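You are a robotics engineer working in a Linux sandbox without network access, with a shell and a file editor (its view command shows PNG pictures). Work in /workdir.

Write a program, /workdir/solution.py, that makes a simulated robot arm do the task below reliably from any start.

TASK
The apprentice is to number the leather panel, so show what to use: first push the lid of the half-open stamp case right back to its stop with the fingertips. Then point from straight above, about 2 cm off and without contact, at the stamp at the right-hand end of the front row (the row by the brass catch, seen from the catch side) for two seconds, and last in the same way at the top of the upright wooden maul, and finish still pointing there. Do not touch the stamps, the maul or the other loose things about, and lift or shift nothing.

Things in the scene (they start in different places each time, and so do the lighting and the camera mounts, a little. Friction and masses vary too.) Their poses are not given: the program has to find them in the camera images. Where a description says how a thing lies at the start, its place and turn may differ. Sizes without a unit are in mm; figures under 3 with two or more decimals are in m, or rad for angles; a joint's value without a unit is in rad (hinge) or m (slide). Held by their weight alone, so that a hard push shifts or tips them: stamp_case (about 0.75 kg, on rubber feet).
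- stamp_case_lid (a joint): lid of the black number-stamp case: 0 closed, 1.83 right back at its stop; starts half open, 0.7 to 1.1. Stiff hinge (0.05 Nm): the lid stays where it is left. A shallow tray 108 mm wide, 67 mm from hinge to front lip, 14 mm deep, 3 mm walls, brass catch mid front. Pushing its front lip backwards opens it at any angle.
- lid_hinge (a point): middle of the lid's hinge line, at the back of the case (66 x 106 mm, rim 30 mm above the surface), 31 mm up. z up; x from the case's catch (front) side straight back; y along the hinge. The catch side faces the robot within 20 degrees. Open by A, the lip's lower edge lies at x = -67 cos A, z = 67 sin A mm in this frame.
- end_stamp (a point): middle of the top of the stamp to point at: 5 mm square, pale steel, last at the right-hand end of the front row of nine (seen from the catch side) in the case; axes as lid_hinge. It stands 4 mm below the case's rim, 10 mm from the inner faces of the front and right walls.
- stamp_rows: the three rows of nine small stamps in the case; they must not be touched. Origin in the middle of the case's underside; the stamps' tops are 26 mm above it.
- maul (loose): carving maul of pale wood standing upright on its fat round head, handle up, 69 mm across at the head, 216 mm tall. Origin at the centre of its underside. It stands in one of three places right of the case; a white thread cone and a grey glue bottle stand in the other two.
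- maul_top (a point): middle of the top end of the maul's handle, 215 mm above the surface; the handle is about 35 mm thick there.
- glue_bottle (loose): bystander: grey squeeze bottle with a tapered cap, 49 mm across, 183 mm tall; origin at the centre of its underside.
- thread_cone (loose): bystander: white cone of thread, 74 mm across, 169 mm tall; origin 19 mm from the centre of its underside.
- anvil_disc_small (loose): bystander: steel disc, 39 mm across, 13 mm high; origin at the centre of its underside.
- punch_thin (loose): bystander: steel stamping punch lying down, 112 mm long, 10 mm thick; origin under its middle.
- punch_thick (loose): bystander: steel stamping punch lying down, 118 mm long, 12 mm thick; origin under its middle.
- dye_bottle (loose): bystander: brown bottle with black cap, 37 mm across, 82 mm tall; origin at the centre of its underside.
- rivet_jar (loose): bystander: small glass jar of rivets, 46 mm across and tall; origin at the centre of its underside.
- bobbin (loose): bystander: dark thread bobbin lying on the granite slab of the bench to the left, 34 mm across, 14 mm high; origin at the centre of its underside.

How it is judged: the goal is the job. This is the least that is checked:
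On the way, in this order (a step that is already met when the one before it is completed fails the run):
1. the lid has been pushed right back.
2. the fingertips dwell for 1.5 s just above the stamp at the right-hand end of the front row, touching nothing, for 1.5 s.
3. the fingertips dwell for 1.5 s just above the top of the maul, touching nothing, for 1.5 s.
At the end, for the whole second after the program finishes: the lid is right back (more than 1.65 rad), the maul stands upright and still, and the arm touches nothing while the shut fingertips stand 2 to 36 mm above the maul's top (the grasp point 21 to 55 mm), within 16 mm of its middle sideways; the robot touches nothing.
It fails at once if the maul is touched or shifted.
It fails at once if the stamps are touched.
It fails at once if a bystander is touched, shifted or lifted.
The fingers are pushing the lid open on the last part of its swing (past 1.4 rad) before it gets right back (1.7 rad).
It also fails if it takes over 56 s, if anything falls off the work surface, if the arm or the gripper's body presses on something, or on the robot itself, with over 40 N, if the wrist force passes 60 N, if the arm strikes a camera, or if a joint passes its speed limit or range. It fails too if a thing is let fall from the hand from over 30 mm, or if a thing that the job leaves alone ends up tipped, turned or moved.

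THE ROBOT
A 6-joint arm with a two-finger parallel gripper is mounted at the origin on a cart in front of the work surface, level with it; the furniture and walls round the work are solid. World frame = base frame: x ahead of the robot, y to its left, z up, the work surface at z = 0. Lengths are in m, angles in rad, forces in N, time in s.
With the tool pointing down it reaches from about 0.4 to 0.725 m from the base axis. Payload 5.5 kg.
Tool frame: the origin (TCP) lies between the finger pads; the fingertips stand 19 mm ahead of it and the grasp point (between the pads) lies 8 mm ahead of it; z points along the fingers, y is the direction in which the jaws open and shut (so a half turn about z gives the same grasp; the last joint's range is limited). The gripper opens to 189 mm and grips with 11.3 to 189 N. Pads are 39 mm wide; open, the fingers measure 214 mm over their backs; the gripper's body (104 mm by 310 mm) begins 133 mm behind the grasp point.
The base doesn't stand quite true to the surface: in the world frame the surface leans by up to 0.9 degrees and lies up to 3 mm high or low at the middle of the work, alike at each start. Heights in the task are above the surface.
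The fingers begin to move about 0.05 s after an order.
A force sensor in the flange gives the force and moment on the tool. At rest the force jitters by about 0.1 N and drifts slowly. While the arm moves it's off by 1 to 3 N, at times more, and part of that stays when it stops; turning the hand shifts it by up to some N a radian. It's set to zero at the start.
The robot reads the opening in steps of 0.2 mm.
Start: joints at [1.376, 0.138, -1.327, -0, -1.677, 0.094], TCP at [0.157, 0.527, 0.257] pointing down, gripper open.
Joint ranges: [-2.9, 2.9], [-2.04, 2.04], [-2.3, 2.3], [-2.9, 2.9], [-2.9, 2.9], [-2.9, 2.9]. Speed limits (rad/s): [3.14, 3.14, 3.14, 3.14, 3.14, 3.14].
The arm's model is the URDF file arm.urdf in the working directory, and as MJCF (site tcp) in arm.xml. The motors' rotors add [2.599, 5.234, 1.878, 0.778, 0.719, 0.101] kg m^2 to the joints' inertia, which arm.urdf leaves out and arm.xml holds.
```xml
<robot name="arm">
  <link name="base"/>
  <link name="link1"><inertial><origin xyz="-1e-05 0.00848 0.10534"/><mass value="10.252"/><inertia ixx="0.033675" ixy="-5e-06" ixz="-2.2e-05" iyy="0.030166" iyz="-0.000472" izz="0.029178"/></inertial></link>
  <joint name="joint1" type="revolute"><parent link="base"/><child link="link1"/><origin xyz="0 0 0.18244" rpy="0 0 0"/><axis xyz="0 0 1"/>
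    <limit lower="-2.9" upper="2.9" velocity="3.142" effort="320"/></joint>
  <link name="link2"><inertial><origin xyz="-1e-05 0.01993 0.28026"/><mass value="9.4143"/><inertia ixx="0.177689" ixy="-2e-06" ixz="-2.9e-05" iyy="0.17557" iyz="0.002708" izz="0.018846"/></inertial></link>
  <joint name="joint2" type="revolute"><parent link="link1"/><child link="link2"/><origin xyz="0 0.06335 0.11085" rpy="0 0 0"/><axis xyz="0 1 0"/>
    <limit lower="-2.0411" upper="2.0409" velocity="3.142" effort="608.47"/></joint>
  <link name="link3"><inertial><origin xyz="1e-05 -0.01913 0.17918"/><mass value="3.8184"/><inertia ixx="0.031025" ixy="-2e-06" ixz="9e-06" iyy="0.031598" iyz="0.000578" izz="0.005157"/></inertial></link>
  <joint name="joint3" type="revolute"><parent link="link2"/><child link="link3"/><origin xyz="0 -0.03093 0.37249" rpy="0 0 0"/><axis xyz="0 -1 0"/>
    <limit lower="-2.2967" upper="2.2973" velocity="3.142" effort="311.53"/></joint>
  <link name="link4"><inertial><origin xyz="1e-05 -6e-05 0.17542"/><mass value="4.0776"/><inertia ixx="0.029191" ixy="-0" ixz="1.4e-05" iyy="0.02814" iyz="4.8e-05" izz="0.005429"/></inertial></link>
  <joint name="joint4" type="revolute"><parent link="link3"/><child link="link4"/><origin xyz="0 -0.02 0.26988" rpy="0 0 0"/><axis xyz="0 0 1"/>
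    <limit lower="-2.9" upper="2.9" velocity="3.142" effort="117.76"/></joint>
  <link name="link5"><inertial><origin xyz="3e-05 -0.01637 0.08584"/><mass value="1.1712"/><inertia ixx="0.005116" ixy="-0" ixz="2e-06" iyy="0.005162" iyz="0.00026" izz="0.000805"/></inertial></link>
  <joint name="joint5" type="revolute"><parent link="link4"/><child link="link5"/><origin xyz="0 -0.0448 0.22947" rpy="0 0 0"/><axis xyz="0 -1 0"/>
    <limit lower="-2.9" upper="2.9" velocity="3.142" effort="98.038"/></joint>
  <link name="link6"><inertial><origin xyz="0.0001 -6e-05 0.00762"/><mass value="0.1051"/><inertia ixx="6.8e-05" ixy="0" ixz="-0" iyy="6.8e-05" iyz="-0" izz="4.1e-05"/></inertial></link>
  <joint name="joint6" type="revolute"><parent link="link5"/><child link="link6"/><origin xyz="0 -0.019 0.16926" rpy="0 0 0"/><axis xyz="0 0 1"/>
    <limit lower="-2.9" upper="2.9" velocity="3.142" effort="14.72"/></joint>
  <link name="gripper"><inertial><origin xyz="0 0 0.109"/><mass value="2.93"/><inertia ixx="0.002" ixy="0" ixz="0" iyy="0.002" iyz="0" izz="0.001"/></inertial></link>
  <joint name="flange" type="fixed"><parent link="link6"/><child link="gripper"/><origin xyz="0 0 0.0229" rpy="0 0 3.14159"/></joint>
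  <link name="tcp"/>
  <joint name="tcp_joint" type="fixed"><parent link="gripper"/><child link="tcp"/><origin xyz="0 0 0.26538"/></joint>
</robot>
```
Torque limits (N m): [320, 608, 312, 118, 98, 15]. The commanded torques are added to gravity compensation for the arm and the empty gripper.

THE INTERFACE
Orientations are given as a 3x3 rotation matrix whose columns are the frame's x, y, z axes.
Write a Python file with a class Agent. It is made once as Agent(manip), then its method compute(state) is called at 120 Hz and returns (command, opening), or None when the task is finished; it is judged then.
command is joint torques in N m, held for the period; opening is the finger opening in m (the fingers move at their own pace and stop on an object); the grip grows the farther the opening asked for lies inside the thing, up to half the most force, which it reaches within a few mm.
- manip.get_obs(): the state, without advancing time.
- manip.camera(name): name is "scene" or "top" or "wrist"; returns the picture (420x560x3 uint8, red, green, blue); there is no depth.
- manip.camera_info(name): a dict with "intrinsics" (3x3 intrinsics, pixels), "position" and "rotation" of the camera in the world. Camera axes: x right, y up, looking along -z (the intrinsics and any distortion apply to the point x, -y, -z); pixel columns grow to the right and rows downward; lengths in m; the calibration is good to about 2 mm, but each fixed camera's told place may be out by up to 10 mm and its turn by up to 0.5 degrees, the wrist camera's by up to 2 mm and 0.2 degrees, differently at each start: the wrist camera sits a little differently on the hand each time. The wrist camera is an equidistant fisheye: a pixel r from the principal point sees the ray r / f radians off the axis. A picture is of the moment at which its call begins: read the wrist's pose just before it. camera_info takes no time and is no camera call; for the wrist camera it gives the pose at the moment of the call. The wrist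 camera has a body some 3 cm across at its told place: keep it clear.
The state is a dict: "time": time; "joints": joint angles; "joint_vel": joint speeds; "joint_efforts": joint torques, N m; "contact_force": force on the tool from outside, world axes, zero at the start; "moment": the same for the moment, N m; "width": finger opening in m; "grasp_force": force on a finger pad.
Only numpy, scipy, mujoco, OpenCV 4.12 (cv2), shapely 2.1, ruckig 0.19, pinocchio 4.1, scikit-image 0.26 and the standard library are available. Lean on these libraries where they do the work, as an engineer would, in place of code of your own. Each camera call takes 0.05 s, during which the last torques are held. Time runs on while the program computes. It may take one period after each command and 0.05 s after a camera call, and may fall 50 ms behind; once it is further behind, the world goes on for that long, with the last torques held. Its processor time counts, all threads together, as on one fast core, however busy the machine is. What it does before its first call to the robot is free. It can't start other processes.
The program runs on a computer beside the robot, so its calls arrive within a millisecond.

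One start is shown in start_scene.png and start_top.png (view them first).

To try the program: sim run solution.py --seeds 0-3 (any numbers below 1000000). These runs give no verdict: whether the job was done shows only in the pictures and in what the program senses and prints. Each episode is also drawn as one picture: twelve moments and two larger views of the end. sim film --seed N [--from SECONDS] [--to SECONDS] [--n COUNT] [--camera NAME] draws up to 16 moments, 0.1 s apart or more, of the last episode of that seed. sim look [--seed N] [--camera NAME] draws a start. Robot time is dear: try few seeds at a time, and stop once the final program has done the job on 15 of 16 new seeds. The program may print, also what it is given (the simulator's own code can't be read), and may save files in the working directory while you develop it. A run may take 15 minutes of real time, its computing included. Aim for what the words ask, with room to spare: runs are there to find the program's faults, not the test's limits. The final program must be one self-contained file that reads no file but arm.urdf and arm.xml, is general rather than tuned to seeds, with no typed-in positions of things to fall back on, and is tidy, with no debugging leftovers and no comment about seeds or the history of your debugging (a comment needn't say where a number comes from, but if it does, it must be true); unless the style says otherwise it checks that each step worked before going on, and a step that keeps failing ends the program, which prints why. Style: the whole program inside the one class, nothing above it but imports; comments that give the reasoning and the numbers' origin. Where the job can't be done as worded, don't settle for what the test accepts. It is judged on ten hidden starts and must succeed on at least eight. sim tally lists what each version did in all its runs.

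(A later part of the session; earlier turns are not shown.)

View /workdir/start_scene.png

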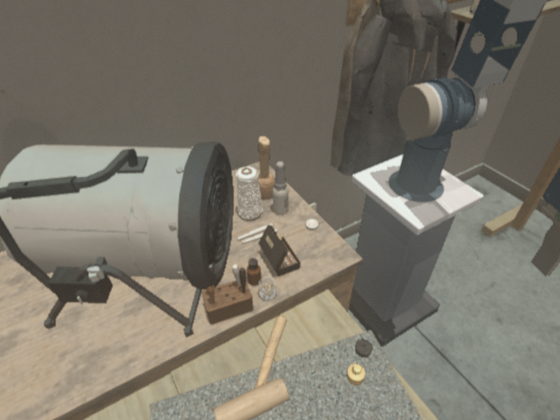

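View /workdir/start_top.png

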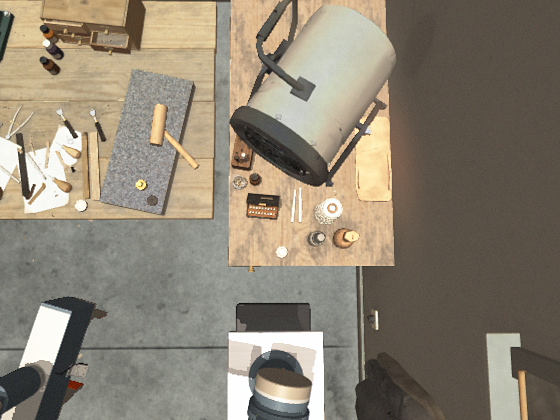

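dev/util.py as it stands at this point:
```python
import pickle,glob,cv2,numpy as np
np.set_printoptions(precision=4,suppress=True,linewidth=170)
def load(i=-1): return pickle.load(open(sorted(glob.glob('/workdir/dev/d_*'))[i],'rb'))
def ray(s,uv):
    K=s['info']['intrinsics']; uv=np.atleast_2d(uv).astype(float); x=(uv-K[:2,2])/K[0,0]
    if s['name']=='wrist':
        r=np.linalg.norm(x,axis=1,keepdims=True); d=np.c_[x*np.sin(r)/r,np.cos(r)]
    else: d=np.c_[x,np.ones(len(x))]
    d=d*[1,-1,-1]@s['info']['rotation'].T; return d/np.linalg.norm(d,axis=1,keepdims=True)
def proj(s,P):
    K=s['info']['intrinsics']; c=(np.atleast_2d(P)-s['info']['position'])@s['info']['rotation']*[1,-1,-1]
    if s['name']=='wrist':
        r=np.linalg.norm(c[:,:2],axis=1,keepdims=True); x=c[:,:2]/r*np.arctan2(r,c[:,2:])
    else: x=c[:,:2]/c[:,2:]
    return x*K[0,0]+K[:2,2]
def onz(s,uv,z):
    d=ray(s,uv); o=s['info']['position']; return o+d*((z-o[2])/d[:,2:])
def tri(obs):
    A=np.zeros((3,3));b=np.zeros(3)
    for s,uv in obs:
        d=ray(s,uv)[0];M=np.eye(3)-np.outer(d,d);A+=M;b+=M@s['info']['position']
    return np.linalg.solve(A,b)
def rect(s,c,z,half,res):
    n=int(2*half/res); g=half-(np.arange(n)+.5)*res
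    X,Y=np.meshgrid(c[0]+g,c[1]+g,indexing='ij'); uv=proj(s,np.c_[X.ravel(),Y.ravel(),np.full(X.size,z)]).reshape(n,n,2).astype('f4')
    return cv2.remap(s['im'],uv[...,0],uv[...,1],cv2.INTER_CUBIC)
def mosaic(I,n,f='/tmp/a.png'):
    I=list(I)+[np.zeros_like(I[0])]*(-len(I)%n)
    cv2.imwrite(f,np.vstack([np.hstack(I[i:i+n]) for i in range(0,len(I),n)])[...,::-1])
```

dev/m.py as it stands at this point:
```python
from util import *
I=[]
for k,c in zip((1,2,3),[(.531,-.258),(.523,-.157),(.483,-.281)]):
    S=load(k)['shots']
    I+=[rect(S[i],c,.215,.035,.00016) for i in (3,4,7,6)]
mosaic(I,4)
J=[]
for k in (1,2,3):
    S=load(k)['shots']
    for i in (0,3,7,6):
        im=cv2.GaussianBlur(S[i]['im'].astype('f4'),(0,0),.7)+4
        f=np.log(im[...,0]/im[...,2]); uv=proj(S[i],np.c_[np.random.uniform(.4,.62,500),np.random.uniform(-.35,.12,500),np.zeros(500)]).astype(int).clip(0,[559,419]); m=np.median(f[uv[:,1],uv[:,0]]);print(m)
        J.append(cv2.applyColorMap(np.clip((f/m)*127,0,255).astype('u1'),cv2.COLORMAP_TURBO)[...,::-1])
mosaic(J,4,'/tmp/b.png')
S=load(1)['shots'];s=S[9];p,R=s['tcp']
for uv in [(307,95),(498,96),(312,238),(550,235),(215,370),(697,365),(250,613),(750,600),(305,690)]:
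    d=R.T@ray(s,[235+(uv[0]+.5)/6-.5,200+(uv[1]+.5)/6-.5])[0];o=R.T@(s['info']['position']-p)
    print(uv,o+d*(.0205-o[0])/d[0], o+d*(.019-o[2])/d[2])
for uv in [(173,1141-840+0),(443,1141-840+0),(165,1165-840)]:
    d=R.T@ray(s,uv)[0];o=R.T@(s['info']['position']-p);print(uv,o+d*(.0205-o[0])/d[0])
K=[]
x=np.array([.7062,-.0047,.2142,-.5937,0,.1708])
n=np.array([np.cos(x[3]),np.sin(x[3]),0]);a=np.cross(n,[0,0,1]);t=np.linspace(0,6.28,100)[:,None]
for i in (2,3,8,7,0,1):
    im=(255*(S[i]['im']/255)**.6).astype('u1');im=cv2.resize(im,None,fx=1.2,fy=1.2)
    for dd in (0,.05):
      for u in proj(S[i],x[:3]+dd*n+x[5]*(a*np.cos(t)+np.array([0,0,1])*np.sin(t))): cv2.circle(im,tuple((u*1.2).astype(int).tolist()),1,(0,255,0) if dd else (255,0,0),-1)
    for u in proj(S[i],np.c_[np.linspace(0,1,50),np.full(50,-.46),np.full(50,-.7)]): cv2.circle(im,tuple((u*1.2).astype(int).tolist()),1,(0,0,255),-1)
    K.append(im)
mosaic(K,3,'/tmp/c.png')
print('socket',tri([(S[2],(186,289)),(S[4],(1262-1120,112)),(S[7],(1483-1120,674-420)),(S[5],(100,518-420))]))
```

```bash
cd /workdir; cat > solution.py <<'E'
import itertools
from types import SimpleNamespace

import cv2
import mujoco
import numpy as np
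import ruckig
import shapely
from scipy.interpolate import CubicSpline
from scipy.ndimage import map_coordinates
from scipy.optimize import least_squares
from scipy.spatial.transform import Rotation


class Agent:
    """Opens the stamp case, points at the end stamp, then at the maul.

    The job is a generator, advanced once per control period. The tool always
    points straight down, so a pose is (x, y, z, yaw): the middle of the
    fingertips and the heading of the tool's x axis. Units are m, rad, N, s.
    """

    # ---- Arm ----
    PERIOD = 1 / 120
    BANDWIDTH = 45.0  # rad/s; 0.375 rad per period leaves ample phase margin
    # Joint friction, fitted to logged torques. Joint 4 hardly moves with the
    # tool upright, so it is given joint 5's values.
    DRY_FRICTION = np.array([11.2, 22.8, 23.3, 3.7, 3.7, 0.65])
    WET_FRICTION = np.array([6.1, 12.9, 9.7, 1.9, 1.9, 0.46])
    JOINT_SPEED = 2.0  # under two thirds of the limit
    BUMP = 8.0  # a force change well above the sensor's 1 to 3 N error in motion

    # ---- Hand ----
    TIP = 0.019  # fingertips ahead of the TCP (task sheet)
    TIP_HALF = np.array([0.0195, 0.0126])  # half pad width (sheet); finger thickness (wrist picture)
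    OPEN = 0.189

    # ---- Fixed furniture, measured in camera pictures ----
    HEATER_FACE = np.array([0.709, -0.006, 0.214])  # middle of the drum's front
    HEATER_AXIS = np.array([0.829, -0.559, 0.0])
    HEATER_RADIUS = 0.168
    WALL_Y = -0.425
    BENCH = ((0.38, 0.68), (-0.39, 0.16))  # x and y span of the bench in front of the heater
    # Fingertip height for travel: 65 mm over the maul, and it puts the
    # gripper's body 40 mm over the heater's drum.
    TRAVEL_Z = 0.281

    # ---- Case, in the hinge frame (task sheet, but for the feet, seen in pictures) ----
    HINGE_Z = 0.031
    LID_LENGTH = 0.067
    LID_STOP = 1.83
    BASE_BOX = ((-0.066, 0.0), (-0.053, 0.053), (-0.028, -0.001))
    LID_BOX = ((-0.067, 0.0), (-0.054, 0.054), (0.0, 0.014))
    # 3 mm of wall and 10 mm more from the front and the right, 26 mm above the surface.
    END_STAMP = np.array([-0.053, -0.040, -0.005])

    # ---- Tall things: (height, radius) ----
    # Overall sizes are from the task sheet, the shapes between from pictures.
    # SLICES lie inside each thing, for finding it; HULLS enclose it, for avoiding it.
    SLICES = {
        "maul": ((0.02, 0.029), (0.05, 0.032), (0.11, 0.012), (0.16, 0.014), (0.205, 0.015)),
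        "cone": ((0.02, 0.034), (0.06, 0.033), (0.10, 0.030), (0.14, 0.027)),
        "bottle": ((0.015, 0.023), (0.05, 0.023), (0.085, 0.022), (0.13, 0.011), (0.17, 0.009)),
    }
    HULLS = {"maul": (0.216, 0.025), "cone": (0.169, 0.037), "bottle": (0.183, 0.020)}
    MAUL_HEIGHT = 0.215
    # The handle's end is a squashed hexagon; corners measured in wrist pictures.
    MAUL_END = np.array([(18.3, 12.2), (18.4, -5.8), (0.4, -16.8),
                         (-18.3, -12.2), (-18.4, 5.8), (-0.4, 16.8)]) / 1000

    # ---- The job ----
    POINT_GAP = 0.020  # "about 2 cm off"
    POINT_TIME = 2.2  # "two seconds", and a little to spare
    TRIES = 2

    def __init__(self, manip):
        cv2.setNumThreads(1)
        self.manip = manip
        self.arm = mujoco.MjModel.from_xml_path("arm.xml")
        self.arm.opt.gravity[:] = 0  # the robot compensates gravity itself
        self.arm.opt.disableflags |= mujoco.mjtDisableBit.mjDSBL_CONSTRAINT
        self.data = mujoco.MjData(self.arm)
        self.state = None
        self.setpoint = None  # joint angles, speeds, accelerations; None while parked
        self.integral = np.zeros(6)
        self.opening = self.OPEN
        self.mount = np.zeros(6)  # correction to the wrist camera's told pose, in its own axes
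        self.steps = self.job()

    def compute(self, state):
        self.state = state
        try:
            next(self.steps)
        except StopIteration:
            return None
        except RuntimeError as reason:
            print(f"Stopped at {state['time']:.1f} s: {reason}")
            return None
        return self.torques(), self.opening

    # ------------------------------------------------------------------ the job

    def job(self):
        case, tall, maul_top = yield from self.survey()
        self.build_obstacles(tall)
        self.opening = 0.0
        case = yield from self.open_lid(case)
        yield from self.point_at("the end stamp", self.case_to_world(case, self.END_STAMP))
        yield from self.rise()
        yield from self.point_at("the maul", maul_top)

    def survey(self):
        """Find the case, the three tall things and the maul's top."""
        top = yield from self.look("top")
        rough = self.search_case([top], self.BENCH)
        x, y = self.case_to_world(rough, [-0.033, 0, 0])[:2]
        x = np.clip(x, 0.46, 0.52)  # keeps the open fingers away from the heater
        views = []
        for attempt in range(self.TRIES):
            # Out along the bench and back, turning the hand as it goes: the
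            # camera stands 10 cm off the tool's axis, so this gives stereo, and it
            # tells the camera's mounting error from the things' places. A second
            # try is made from a little higher, for other backgrounds and shadows.
            z = self.TRAVEL_Z + 0.03 * attempt
            for pose in ((x - 0.04, y, z, -0.3), (0.44, -0.22, z, 0.0), (0.48, -0.24, z, 1.2),
                         (0.48, -0.19, z, 2.25), (x, y, z, 2.6), (x - 0.02, y - 0.04, z, 1.4)):
                yield from self.move(pose)
                views.append((yield from self.look("wrist")))
            try:
                case = self.locate_case(views, rough)
                tall = self.locate_tall_things(views, case)
                return case, tall, self.locate_maul_top(views, tall["maul"])
            except RuntimeError as reason:
                print(f"Survey failed: {reason}")
        raise RuntimeError("the case and the tall things could not be located")

    def open_lid(self, case):
        """Push the lid to its stop, look whether it is there, and return the case as now seen."""
        for _ in range(self.TRIES):
            yield from self.push_lid(case)
            case = yield from self.inspect_lid(case)
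            print(f"Lid seen at {case[4]:.2f} rad")
            if case[4] > self.LID_STOP - 0.05:  # 3 mm at the lip
                return case
        raise RuntimeError("the lid does not go back to its stop")

    def push_lid(self, case):
        start = case[4]

        def pose(angle, yaw, gap=0.0):
            # The fingertips follow the lip's arc. They reach 13 mm below its edge
            # at first and 8 mm from 1.6 rad on: rising a little faster than the lip,
            # their friction helps it up instead of jamming it. They push 33 mm left
            # of the middle, clear of the catch and away from the tall things.
            turn = yaw - case[3]
            lead = self.TIP_HALF @ np.abs([np.cos(turn), np.sin(turn)])
            depth = np.interp(angle, [0.7, 1.6], [0.013, 0.008])
            tip = [-self.LID_LENGTH * np.cos(angle) - lead - gap, 0.033,
                   self.LID_LENGTH * np.sin(angle) - depth]
            return np.r_[self.case_to_world(case, tip), yaw]

        yaw = self.choose_yaw(lambda a: [pose(start, a, 0.01), pose(self.LID_STOP, a)])
        yield from self.descend_to(pose(start, yaw, 0.01))
        yield from self.move(pose(start, yaw), speed=0.025, guard=True)
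        near = self.LID_STOP - 0.10
        if start < near - 0.02:
            arc = [pose(a, yaw) for a in np.linspace(start, near, 25)]
            yield from self.follow(arc, speed=0.035, guard=True)
        yield from self.creep_to_stop(pose(self.LID_STOP + 0.03, yaw))
        yield from self.move(pose(self.LID_STOP, yaw, 0.012), speed=0.05)
        yield from self.rise()

    def creep_to_stop(self, limit):
        yield from self.move(limit, speed=0.004)
        yield from self.hold(0.3)

    def inspect_lid(self, case):
        """Measure the case again from two sides, the shut fingers out of the line of sight."""
        x, y = case[:2]
        yaw = np.clip(self.pose()[3], 0.0, 2.2)
        views = []
        for side in (-0.06, 0.06):
            shift = Rotation.from_euler("z", yaw).apply([-0.07, side, 0])
            spot = (np.clip(x - 0.03 + shift[0], 0.42, 0.56), y + shift[1], self.TRAVEL_Z, yaw)
            yield from self.move(spot)
            views.append((yield from self.look("wrist")))
        angles = np.arange(0.7, 1.9, 0.08)
        support = [self.edge_support(views, np.r_[case[:4], a]) for a in angles]
        seen = self.fit_case(views, np.r_[case[:4], angles[np.argmax(support)]], calibrate=False)
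        if np.linalg.norm(seen[:2] - case[:2]) > 0.004:
            raise RuntimeError("the case has moved")
        return np.r_[case[:4], seen[4]]

    def point_at(self, name, target):
        tip = target + [0, 0, self.POINT_GAP]
        goal = np.r_[tip, self.choose_yaw(lambda a: [np.r_[tip, a]])]
        yield from self.descend_to(goal)
        yield from self.hold(0.3)
        yield from self.park()
        yield from self.wait(self.POINT_TIME)
        miss = np.linalg.norm(self.pose()[:3] - tip)
        if miss > 0.002:
            raise RuntimeError(f"the fingertips are {miss * 1000:.0f} mm off their place over {name}")
        print(f"Pointed at {name}")

    # ------------------------------------------------------------ keeping clear

    def hand_boxes(self, opening):
        """The hand as (low corner, high corner) boxes in the tool frame.

        The body's width, length and underside are from the task sheet, the rest from pictures.
        """
        boxes = [((-0.052, -0.155, -0.27), (0.052, 0.155, -0.125))]
        for half, thick, near, far in ((*self.TIP_HALF, -0.04, self.TIP),  # fingertip
                                       (0.021, 0.024, -0.11, -0.035),  # shank
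                                       (0.030, 0.066, -0.125, -0.105)):  # slide
            inner, outer = opening / 2, opening / 2 + thick
            boxes += [((-half, inner, near), (half, outer, far)),
                      ((-half, -outer, near), (half, -inner, far))]
        return np.array(boxes)

    def build_obstacles(self, tall):
        """A MuJoCo model of the shut hand and of what it could strike, for distance queries."""
        spec = mujoco.MjSpec()
        shape, add = mujoco.mjtGeom, spec.worldbody.add_geom
        add(type=shape.mjGEOM_CYLINDER, size=[self.HEATER_RADIUS, 0, 0],
            fromto=np.r_[self.HEATER_FACE, self.HEATER_FACE + 0.45 * self.HEATER_AXIS])
        add(type=shape.mjGEOM_BOX, size=[1, 0.1, 1], pos=[0.5, self.WALL_Y - 0.1, 0.5])
        for name, foot in tall.items():
            height, radius = self.HULLS[name]
            add(type=shape.mjGEOM_CYLINDER, size=[radius, 0, 0],
                fromto=np.r_[foot, foot + [0, 0, height]])
        hand = spec.worldbody.add_body(mocap=True)
        for low, high in self.hand_boxes(0.0):
            hand.add_geom(type=shape.mjGEOM_BOX, pos=(low + high) / 2, size=(high - low) / 2)
        tcp, axes = self.forward(self.manip.get_obs()["joints"])
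        camera = (self.manip.camera_info("wrist")["position"] - tcp) @ axes
        hand.add_geom(type=shape.mjGEOM_SPHERE, pos=camera, size=[0.025, 0, 0])
        self.room = spec.compile()
        self.room_data = mujoco.MjData(self.room)

    def gaps(self, pose):
        """Distance of every part of the hand from every obstacle, capped at 10 cm."""
        model, data = self.room, self.room_data
        data.mocap_pos[0], axes = self.tool_frame(pose)
        mujoco.mju_mat2Quat(data.mocap_quat[0], axes.ravel())
        mujoco.mj_kinematics(model, data)
        fixed = model.body_geomnum[0]
        return [mujoco.mj_geomDistance(model, data, i, j, 0.1, None)
                for i in range(fixed) for j in range(fixed, model.ngeom)]

    def choose_yaw(self, poses_at):
        """The heading that leaves the 310 mm long gripper most room at the given poses."""
        now, best = self.pose()[3], None
        for yaw in np.radians(np.arange(-90, 160, 5)):
            poses = poses_at(yaw)
            # Joint 6 is about the bearing less the heading; stay 0.2 rad inside its range.
            if any(abs(np.arctan2(p[1], p[0]) - yaw) > 2.7 for p in poses):
                continue
            gaps = np.concatenate([self.gaps(p) for p in poses])
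            # Once every gap exceeds some 6 cm, the shorter turn decides.
            cost = np.exp(-gaps / 0.008).sum() + 0.001 * abs(yaw - now)
            if best is None or cost < best[0]:
                best = (cost, yaw, gaps.min())
        if best[2] < 0.004:
            raise RuntimeError("there is no room for the gripper at any heading")
        return best[1]

    # ------------------------------------------------------------------- motion

    def forward(self, joints):
        self.data.qpos[:] = joints
        mujoco.mj_kinematics(self.arm, self.data)
        return self.data.site_xpos[0].copy(), self.data.site_xmat[0].reshape(3, 3).copy()

    def pose(self):
        tcp, axes = self.forward(self.state["joints"])
        return np.r_[tcp + self.TIP * axes[:, 2], np.arctan2(axes[1, 0], axes[0, 0])]

    def tool_frame(self, pose):
        c, s = np.cos(pose[3]), np.sin(pose[3])
        return np.add(pose[:3], [0, 0, self.TIP]), np.array([[c, s, 0], [s, -c, 0], [0, 0, -1]])

    def inverse(self, pose, joints):
        """Joint angles for a pose, by Newton's method from nearby ones."""
        goal, goal_axes = self.tool_frame(pose)
        jacobian = np.zeros((6, 6))
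        for _ in range(20):
            tcp, axes = self.forward(joints)
            error = np.r_[goal - tcp, Rotation.from_matrix(goal_axes @ axes.T).as_rotvec()]
            if np.abs(error).max() < 1e-7:
                if np.all(np.abs(joints) < self.arm.jnt_range[:, 1] - 0.03):
                    return joints
                break
            mujoco.mj_comPos(self.arm, self.data)
            mujoco.mj_jacSite(self.arm, self.data, jacobian[:3], jacobian[3:], 0)
            joints = joints + np.linalg.solve(jacobian, error)
        raise RuntimeError(f"the pose {np.round(pose, 3)} is out of reach")

    def torques(self):
        """Computed-torque PID, with the joints' friction fed forward."""
        if self.setpoint is None:
            return np.zeros(6)
        angles, speeds, accelerations = self.setpoint
        error = angles - self.state["joints"]
        self.integral += error * self.PERIOD
        w = self.BANDWIDTH
        self.data.qpos[:] = self.state["joints"]
        self.data.qvel[:] = self.state["joint_vel"]
        self.data.qacc[:] = (accelerations + 1.6 * w * (speeds - self.state["joint_vel"])
                             + w ** 2 * error + 0.1 * w ** 3 * self.integral)
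        mujoco.mj_inverse(self.arm, self.data)
        friction = self.DRY_FRICTION * np.clip(speeds / 0.001, -1, 1) + self.WET_FRICTION * speeds
        return self.data.qfrc_inverse + friction

    def follow(self, poses, speed, guard=False, until=None):
        """Move smoothly through closely spaced poses; return True if until() ended the move."""
        yield from self.park()
        poses = np.array(poses)
        joints = [np.array(self.state["joints"])]
        for pose in poses[1:]:
            joints.append(self.inverse(pose, joints[-1]))
        path = CubicSpline(np.linspace(0, 1, len(poses)), joints)
        length = np.linalg.norm(np.diff(poses[:, :3], axis=0), axis=1).sum()
        steepest = np.abs(path(path.x, 1)).max()
        # Progress along the path runs from 0 to 1, reaching full speed in about 0.3 s.
        rate = 1 / max(length / speed, steepest / self.JOINT_SPEED, 0.2)
        request, timing = ruckig.InputParameter(1), ruckig.Trajectory(1)
        request.current_position, request.target_position = [0.0], [1.0]
        request.max_velocity, request.max_acceleration, request.max_jerk = [rate], [5 * rate], [40 * rate]
        ruckig.Ruckig(1).calculate(request, timing)
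        yield  # the clock starts after the planning
        began, force = self.state["time"], np.array(self.state["contact_force"])
        while (t := self.state["time"] - began) < timing.duration:
            if guard and np.linalg.norm(self.state["contact_force"] - force) > self.BUMP:
                yield from self.park()
                raise RuntimeError("the hand has met something in its way")
            if until is not None and until():
                yield from self.park()
                return True
            (s,), (ds,), (dds,) = timing.at_time(t)
            self.setpoint = (path(s), path(s, 1) * ds, path(s, 2) * ds ** 2 + path(s, 1) * dds)
            yield
        self.setpoint = (joints[-1], np.zeros(6), np.zeros(6))
        yield from self.wait(0.05)
        return False

    def move(self, goal, speed=0.45, **stops):
        return (yield from self.follow(np.linspace(self.pose(), goal, 20), speed, **stops))

    def rise(self):
        x, y, _, yaw = self.pose()
        yield from self.move((x, y, self.TRAVEL_Z, yaw), speed=0.3)

    def descend_to(self, goal):
        """Travel and turn above everything, then go straight down with the fingers shut."""
        yield from self.move((goal[0], goal[1], self.TRAVEL_Z, goal[3]))
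        deadline = self.state["time"] + 1.5  # shutting from wide open takes 0.7 s
        while self.state["width"] > 0.002:
            if self.state["time"] > deadline:
                raise RuntimeError("the fingers do not shut")
            yield
        yield from self.move(goal, speed=min(0.2, self.TRAVEL_Z - goal[2] + 0.02), guard=True)

    def wait(self, seconds):
        until = self.state["time"] + seconds
        while self.state["time"] < until:
            yield

    def hold(self, seconds):
        yield from self.wait(seconds)

    def park(self):
        """Leave the arm to its joints' friction, which holds it still.

        Torques are held while the program thinks, and zero is the one safe to hold.
        """
        self.setpoint = None
        self.integral[:] = 0
        yield

    # ------------------------------------------------------------------ cameras

    def look(self, name):
        yield from self.park()
        yield from self.wait(0.05)
        info = self.manip.camera_info(name)
        view = self.make_view(name, info, self.manip.camera(name), self.state)
        yield
        return view

    def make_view(self, name, info, image, state):
        view = SimpleNamespace(wrist=name == "wrist", position=info["position"], axes=info["rotation"],
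                               focal=info["intrinsics"][0, 0], centre=info["intrinsics"][:2, 2],
                               rgb=image.astype(np.float32) + 4)  # + 4 tames the logarithms in the dark
        view.grey = cv2.cvtColor(view.rgb, cv2.COLOR_RGB2GRAY)
        # log(red / blue) measures how wood-coloured a thing is, in light and shade alike.
        view.warmth = np.log(view.rgb[..., 0] / view.rgb[..., 2])
        view.clear = np.ones_like(view.grey)
        if view.wrist:
            view.clear[self.hidden_by_hand(view, state)] = 0
        return view

    def hidden_by_hand(self, view, state):
        """The pixels whose rays meet a box of the hand (slab test on every fourth pixel)."""
        rows, columns = view.grey.shape
        offset = (np.dstack(np.meshgrid(np.arange(1.5, columns, 4), np.arange(1.5, rows, 4)))
                  - view.centre) / view.focal
        angle = np.linalg.norm(offset, axis=2)
        rays = np.dstack([offset * np.sinc(angle / np.pi)[..., None], np.cos(angle)]) * [1, -1, -1]
        tcp, axes = self.forward(state["joints"])
        rays, eye = np.moveaxis(rays @ view.axes.T @ axes, 2, 0), (view.position - tcp) @ axes
        hidden = np.zeros(angle.shape, np.uint8)
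        for box in self.hand_boxes(state["width"]):
            reach = (box - eye)[..., None, None] / rays
            hidden |= reach.min(0).max(0).clip(0) < reach.max(0).min(0)
        hidden = cv2.dilate(hidden, np.ones((3, 3), np.uint8))
        return cv2.resize(hidden, (columns, rows), interpolation=cv2.INTER_NEAREST) > 0

    def project(self, view, points, mount=None):
        """Pixels (column, row) of world points."""
        local = (points - view.position) @ view.axes
        if not view.wrist:
            return view.centre + view.focal * local[..., :2] * [-1, 1] / local[..., 2:]
        mount = self.mount if mount is None else mount
        local = (local - mount[:3]) @ cv2.Rodrigues(mount[3:])[0]
        radius = np.hypot(local[..., 0], local[..., 1])[..., None] + 1e-12
        return view.centre + view.focal * local[..., :2] * [1, -1] / radius * np.arctan2(radius, -local[..., 2:])

    @staticmethod
    def grid(span, step):
        """World x, y of a map's cells; rows run along x and columns along y."""
        return np.dstack(np.meshgrid(*(np.arange(low, high, step) for low, high in span), indexing="ij"))

    def rectify(self, view, cells, z, *layers):
        """The picture's layers as they fall on the level plane at height z; zero outside it."""
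        pixels = self.project(view, np.dstack([cells, np.full(cells.shape[:2], z)])).astype(np.float32)
        return [cv2.remap(layer, pixels, None, cv2.INTER_LINEAR) for layer in layers]

    def bench_level(self, view, layer):
        """A layer's value on the bare bench, which fills most of its span."""
        values, clear = self.rectify(view, self.grid(self.BENCH, 0.01), 0.0, layer, view.clear)
        return np.median(values[clear > 0.99])

    @staticmethod
    def sample(layer, pixels):
        return map_coordinates(layer, [pixels[..., 1], pixels[..., 0]], order=1)

    # ----------------------------------------------------------------- the case
    # A case is (x, y, z of the hinge's middle, heading, lid angle).

    @staticmethod
    def case_to_world(case, points):
        c, s = np.cos(case[3]), np.sin(case[3])
        return np.asarray(points) @ np.array([[c, s, 0], [-s, c, 0], [0, 0, 1]]) + case[:3]

    def place(self, case, points, on_lid):
        """World positions of points given on the base or, where on_lid, on the closed lid."""
        c, s = np.cos(case[4]), np.sin(case[4])
        swung = points @ np.array([[c, 0, -s], [0, 1, 0], [s, 0, c]])
        return self.case_to_world(case, np.where(np.asarray(on_lid)[..., None], swung, points))

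    def silhouette(self, view, case):
        """The case's shape as cast from the camera on the plane z = 0, and that casting."""
        def cast(points):
            return view.position[:2] + (points - view.position)[..., :2] * (
                view.position[2] / (view.position[2] - points[..., 2:]))
        hulls = [shapely.multipoints(cast(self.place(case, np.array(list(itertools.product(*box))), lid))).convex_hull
                 for box, lid in ((self.BASE_BOX, False), (self.LID_BOX, True))]
        return shapely.union(*hulls), cast

    def search_case(self, views, span):
        """The best match, within a span, for a dark case-shaped patch with a light rim around it."""
        step, half = 0.002, 0.13
        middle = np.mean(span, axis=1)
        cells = self.grid(np.add(span, [-half, half]), step)
        size, darkness = round(2 * half / step), []
        for view in views:
            # In blue, the case's brown lining is as dark as its shell.
            blue = np.ascontiguousarray(view.rgb[..., 2])
            dark = np.clip(1.5 - 2 * blue / self.bench_level(view, blue), 0, 1) * view.clear
            darkness += self.rectify(view, cells, 0.0, dark.astype(np.float32))
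        best, found = -1, None
        for heading, lid in itertools.product(np.radians(np.arange(-30, 31, 6)), (0.75, 0.9, 1.05)):
            case, score = np.r_[middle, self.HINGE_Z, heading, lid], 0
            for view, dark in zip(views, darkness):
                outline = shapely.get_coordinates(self.silhouette(view, case)[0]) - middle + half
                patch = np.zeros((size, size), np.float32)
                cv2.fillPoly(patch, [np.round(outline[:, ::-1] / step).astype(np.int32)], 1)
                rim = cv2.dilate(patch, np.ones((11, 11))) - patch
                score += cv2.matchTemplate(dark, patch / patch.sum() - rim / rim.sum(), cv2.TM_CCORR) / len(views)
            if score.max() > best:
                cell = np.unravel_index(score.argmax(), score.shape)
                best, found = score.max(), np.r_[cells[cell] + half, case[2:]]
        if best < 0.2:
            raise RuntimeError("nothing on the bench looks like the stamp case")
        return found

    def outline_points(self, view, case):
        """Points on the case's edges that form its outline in a view, with pixels and outward normals."""
        points, along, on_lid = [], [], []
        for box, lid in ((self.BASE_BOX, False), (self.LID_BOX, True)):
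            for axis in range(3):
                spans = list(box)
                spans[axis] = np.arange(box[axis][0] + 0.003, box[axis][1] - 0.002, 0.003)
                edge = list(itertools.product(*spans))
                points += edge
                along += [np.eye(3)[axis]] * len(edge)
                on_lid += [lid] * len(edge)
        points, along, on_lid = np.array(points), np.array(along), np.array(on_lid)
        world = self.place(case, points, on_lid)
        shape, cast = self.silhouette(view, case)
        pixels = self.project(view, world)
        keep = shapely.distance(shape.boundary, shapely.points(cast(world))) < 1e-6
        keep &= self.sample(view.clear, pixels) > 0.99
        tangent = self.project(view, self.place(case, points + 0.001 * along, on_lid)) - pixels
        normals = tangent[:, ::-1] * [1, -1] / np.linalg.norm(tangent, axis=1, keepdims=True)
        # Each box is convex, so outward is away from its middle.
        middles = np.where(on_lid[:, None], np.mean(self.LID_BOX, axis=1), np.mean(self.BASE_BOX, axis=1))
        away = pixels - self.project(view, self.place(case, middles, on_lid))
        normals *= np.sign((normals * away).sum(1, keepdims=True))
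        return points[keep], on_lid[keep], pixels[keep], normals[keep]

    def find_edges(self, view, pixels, normals, reach):
        """How far along each normal the dark-to-light step lies, and whether there is one."""
        offsets = np.arange(-reach - 1.5, reach + 1.51, 0.25)
        profile = self.sample(view.grey, pixels[:, None] + offsets[:, None] * normals[:, None])
        inner, outer = profile[:, :-12], profile[:, 12:]  # 1.5 pixels to either side
        # Dividing twice by the inner side favours the black case's edge over a shadow's.
        step = ((outer - inner) / (outer * inner)).argmax(1) if profile.all() else \
            ((outer - inner) / (outer * inner + 1)).argmax(1)
        window = np.take_along_axis(profile, step[:, None] + np.arange(13), 1)
        rise = np.diff(window, axis=1).clip(0) + 1e-6
        shift = offsets[step] + rise @ (np.arange(12) + 0.5) * 0.25 / rise.sum(1)
        return shift, window[:, -1] > 1.4 * window[:, 0]

    def edge_support(self, views, case):
        """The share of the predicted outline that has an edge within 1.5 pixels."""
        hits = []
        for view in views:
            _, _, pixels, normals = self.outline_points(view, case)
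            shift, found = self.find_edges(view, pixels, normals, 3)
            hits += list(found & (np.abs(shift) < 1.5))
        return np.mean(hits) if hits else 0.0

    def fit_case(self, views, case, calibrate):
        """Fit the two-box model to the outline in all views; with calibrate, the camera's mount too."""
        # Unknowns: the case, the mount, and how many pixels blur adds to the outline.
        # Their priors come from the task sheet's tolerances.
        prior = np.r_[case, self.mount, 0.0]
        spread = np.r_[1, 1, 0.003, 10, 10, [0.0015] * 3, [0.003] * 3, 0.3]
        if not calibrate:
            spread[[2, 5, 6, 7, 8, 9, 10]] = 1e-5
        x = prior.copy()
        for reach in (8, 5, 3, 2, 2):
            matches = []
            for view in views:
                points, on_lid, pixels, normals = self.outline_points(view, x[:5])
                shift, found = self.find_edges(view, pixels, normals, reach)
                edges = pixels + shift[:, None] * normals
                matches.append((view, points[found], on_lid[found], edges[found], normals[found]))

            def residuals(x):
                misses = [((self.project(view, self.place(x[:5], points, on_lid), x[5:11]) - edges)
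                           * normals).sum(1) + x[11] for view, points, on_lid, edges, normals in matches]
                # Halved and squashed, so that stray edges count for little but the priors stay quadratic.
                return np.r_[np.arcsinh(np.concatenate(misses) * 8 / reach) * reach / 8, (x - prior) / spread]

            x = least_squares(residuals, x, x_scale=np.minimum(spread, 0.01), max_nfev=8).x
            self.mount = x[5:11]
        if self.edge_support(views, x[:5]) < 0.6:
            raise RuntimeError("the model of the case does not fit its outline")
        return x[:5]

    def locate_case(self, views, rough):
        # Only the views from nearly overhead show the whole case against the bench.
        views = [v for v in views if np.linalg.norm(v.position[:2] - rough[:2]) < 0.2]
        self.mount = np.zeros(6)
        # The top camera's told pose can put the case 25 mm out.
        case = self.search_case(views, rough[:2, None] + [-0.04, 0.04])
        return self.fit_case(views, case, calibrate=True)

    # ---------------------------------------------------------- the tall things

    def locate_tall_things(self, views, case):
        """Where each thing's slices lie on its colour in all views at once: a visual hull."""
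        step = 0.002
        cells = self.grid((self.BENCH[0], (self.BENCH[1][0], case[1] - 0.07)), step)
        ground = case[2] - self.HINGE_Z
        colours = []
        for view in views:
            warmth = view.warmth / self.bench_level(view, view.warmth)
            light = view.grey / self.bench_level(view, view.grey)
            # Against the bench's 1, warmth is about 1.5 on the maul and under 0.7 on
            # the cone and the bottle; the heater is as neutral as they, but black.
            neutral = np.clip((0.95 - warmth) / 0.2, 0, 1) * np.clip((light - 0.3) / 0.1, 0, 1)
            colours.append({"maul": np.clip((warmth - 1.1) / 0.3, 0, 1), "cone": neutral, "bottle": neutral})
        free, places = np.ones(cells.shape[:2], bool), {}
        for name, slices in self.SLICES.items():  # the cone before the bottle, which would fit inside it
            levels = []
            for height, radius in slices:
                disc = cv2.getStructuringElement(cv2.MORPH_ELLIPSE, (2 * round(radius / step) + 1,) * 2)
                disc = disc.astype(np.float32) / disc.sum()
                total, seen = 0, 0.1
                for view, colour in zip(views, colours):
                    layers = self.rectify(view, cells, ground + height,
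                                          (colour[name] * view.clear).astype(np.float32), view.clear)
                    total, seen = total + layers[0], seen + layers[1]
                levels.append(cv2.filter2D(total, -1, disc) / cv2.filter2D(seen, -1, disc))
            score = np.prod(np.clip(levels, 0.01, 1), axis=0) ** (1 / len(slices)) * free
            if score.max() < 0.45:
                raise RuntimeError(f"the {name} is not to be seen")
            spot = cells[np.unravel_index(score.argmax(), score.shape)]
            places[name] = np.r_[spot, ground]
            free &= np.linalg.norm(cells - spot, axis=2) > 0.055
        return places

    @staticmethod
    def edge_field(layers, softness):
        """Edge directions as doubled-angle vectors: blind to contrast, and texture averages out."""
        field, energy = 0, softness ** 2
        for layer in layers:
            across, down = (cv2.Scharr(layer, -1, *order) / 32 for order in ((1, 0), (0, 1)))
            field = field + np.dstack([across ** 2 - down ** 2, 2 * across * down])
            energy = energy + across ** 2 + down ** 2
        return field / energy[..., None]

    def locate_maul_top(self, views, foot):
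        """The height and place at which all views show the handle end's hexagon together."""
        step, half = 0.001, 26
        cells = self.grid(foot[:2, None] + [-0.045, 0.045], step)
        templates = []
        for turn in np.radians(np.arange(0, 180, 6)):
            corners = self.case_to_world([0, 0, 0, turn], np.c_[self.MAUL_END, np.zeros(6)])[:, 1::-1]
            patch = np.zeros((2 * half + 1,) * 2, np.uint8)
            cv2.fillPoly(patch, [np.round((corners / step + half) * 16).astype(np.int32)], 255, cv2.LINE_AA, 4)
            field = self.edge_field([cv2.GaussianBlur(patch.astype(np.float32) / 255, (0, 0), 0.8)], 0.2)
            templates.append(field / np.linalg.norm(field, axis=2).sum())
        centre = foot + [0, 0, self.MAUL_HEIGHT]
        views = [v for v in views if self.sample(v.clear, self.project(v, centre[None]))[0] > 0.99]
        if len(views) < 2:
            raise RuntimeError("the maul's top is in fewer than two views")
        shades = [np.log(view.grey) for view in views]
        best, top = -1, None
        # The bench's lean can put the top 6 mm off the height expected from the case.
        for z in centre[2] + np.arange(-0.009, 0.0091, 0.0015):
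            field = 0
            for view, shade in zip(views, shades):
                *layers, clear = self.rectify(view, cells, z, shade, 2 * view.warmth, view.clear)
                clear = cv2.erode(clear, np.ones((5, 5)))
                field = field + self.edge_field(layers, 0.04) * clear[..., None] / len(views)
            score = np.max([cv2.matchTemplate(field, t, cv2.TM_CCORR) for t in templates], axis=0)
            if score.max() > best:
                row, column = np.unravel_index(score.argmax(), score.shape)
                best, top = score.max(), np.r_[cells[row + half, column + half], z]
        if best < 0.2:
            raise RuntimeError("the end of the maul's handle is not to be seen")
        return top
E
cat > dev/off.py <<'E'
import sys,os,time;sys.path.insert(0,'/workdir/dev');sys.path.insert(0,'/workdir');os.chdir('/workdir')
from util import *
import re
src=open('solution.py').read()
src=re.sub(r'( +)(if (best|score.max\(\)|self.edge_support\(views, x\[:5\]\)) < [0-9.]+:)',lambda m:f'{m[1]}print("   chk",round(float({m[3]}),3),end="")\n{m[1]}{m[2]}',src)
src=src.replace("        return x[:5]\n","        print(' bias',x[11]);return x[:5]\n")
exec(src)
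def mk(a,s): return a.make_view(s['name'],s['info'],s['im'],dict(joints=s['q'],width=s['w']))
def crop(a,v,c,half,draw,k=4):
    u=a.project(v,c[None])[0].round().astype(int);M=np.array([[k,0,-(u[0]-half)*k],[0,k,-(u[1]-half)*k]],float)
    im=cv2.warpAffine(((v.rgb-4)*(.5+.5*v.clear[...,None])).astype('u1'),M,(2*half*k,)*2,flags=cv2.INTER_CUBIC)
    for p in draw: cv2.circle(im,tuple((M@[*p,1]).round().astype(int).tolist()),1,(0,255,0),-1)
    return im
def check(S,I,J):
    a=Agent(None);t=time.process_time()
    top=mk(a,S[0]);V=[mk(a,s) for s in S if s['name']=='wrist' and s['w']>.1];t0=time.process_time()
    r=a.search_case([top],a.BENCH);t1=time.process_time();c=a.locate_case(V,r);t2=time.process_time()
    tall=a.locate_tall_things(V,c);t3=time.process_time();m=a.locate_maul_top(V,tall['maul']);t4=time.process_time()
    print('\n rough',r,'case',c,'mount',a.mount*1000,'\n',tall,'top',m,'t',np.diff([t,t0,t1,t2,t3,t4]))
    for v in [v for v in V if np.linalg.norm(v.position[:2]-r[:2])<.2][:4]:
        I.append(crop(a,v,a.case_to_world(c,[-.03,0,.01]),55,np.r_[a.outline_points(v,c)[2],a.project(v,a.case_to_world(c,a.END_STAMP+np.outer(np.arange(9),[0,.01,0])))]))
    th=np.linspace(0,6.28,30);ring=np.c_[np.cos(th),np.sin(th),0*th]
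    for v in V[1:5]:
        P=[f+[0,0,h]+ring*rr for n,f in tall.items() for h,rr in a.SLICES[n]]+[m[None],m+ring*.018]
        J.append(crop(a,v,np.array([.52,-.21,.1]),130,a.project(v,np.vstack(P)),2))
    return a,c,V
if __name__=='__main__':
    I=[];J=[]
    for k in sys.argv[1:]: check(load(int(k))['shots'],I,J)
    mosaic(I,4);mosaic(J,4,'/tmp/b.png')
E
OMP_NUM_THREADS=1 python dev/off.py 1 2 3
```

```text
   chk 0.494   chk 0.56   chk 0.994 bias -0.13721783628301082
   chk 0.94   chk 0.834   chk 0.862   chk 0.637
 rough [ 0.518   0.08    0.031  -0.3142  0.75  ] case [ 0.5146  0.0806  0.0324 -0.2705  0.983 ] mount [-0.4116  1.2753  0.0093 -0.2638 -0.5561  0.6695] 
 {'maul': array([ 0.542 , -0.252 ,  0.0014]), 'cone': array([ 0.546 , -0.12  ,  0.0014]), 'bottle': array([ 0.466 , -0.326 ,  0.0014])} top [ 0.538  -0.254   0.2164] t [0.1373 0.0925 0.5334 0.3526 0.4269]
   chk 0.278   chk 0.492   chk 0.942 bias -0.04457479508471176
   chk 0.891   chk 0.779   chk 0.966   chk 0.643
 rough [ 0.592   0.034   0.031  -0.1047  0.75  ] case [ 0.6004  0.0339  0.031  -0.0925  0.7337] mount [ 0.975   0.1863  0.0431  0.1861 -2.5519 -1.555 ] 
 {'maul': array([ 0.536, -0.152,  0.   ]), 'cone': array([ 0.524, -0.264,  0.   ]), 'bottle': array([ 0.416, -0.158,  0.   ])} top [ 0.534 -0.157  0.215] t [0.0956 0.0697 0.479  0.3077 0.6031]
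   chk 0.467   chk 0.626   chk 0.989 bias 0.08289150756236564
   chk 0.899   chk 0.885   chk 0.813   chk 0.671
 rough [0.572 0.11  0.031 0.    1.05 ] case [0.5833 0.0898 0.027  0.0036 0.9479] mount [ 1.0538 -0.7981  0.8249 -1.3255 -2.4277 -0.5026] 
 {'maul': array([ 0.486, -0.284, -0.004]), 'cone': array([ 0.596, -0.138, -0.004]), 'bottle': array([ 0.496, -0.116, -0.004])} top [ 0.491  -0.29    0.2155] t [0.111  0.0895 0.3303 0.3601 0.4926]
```

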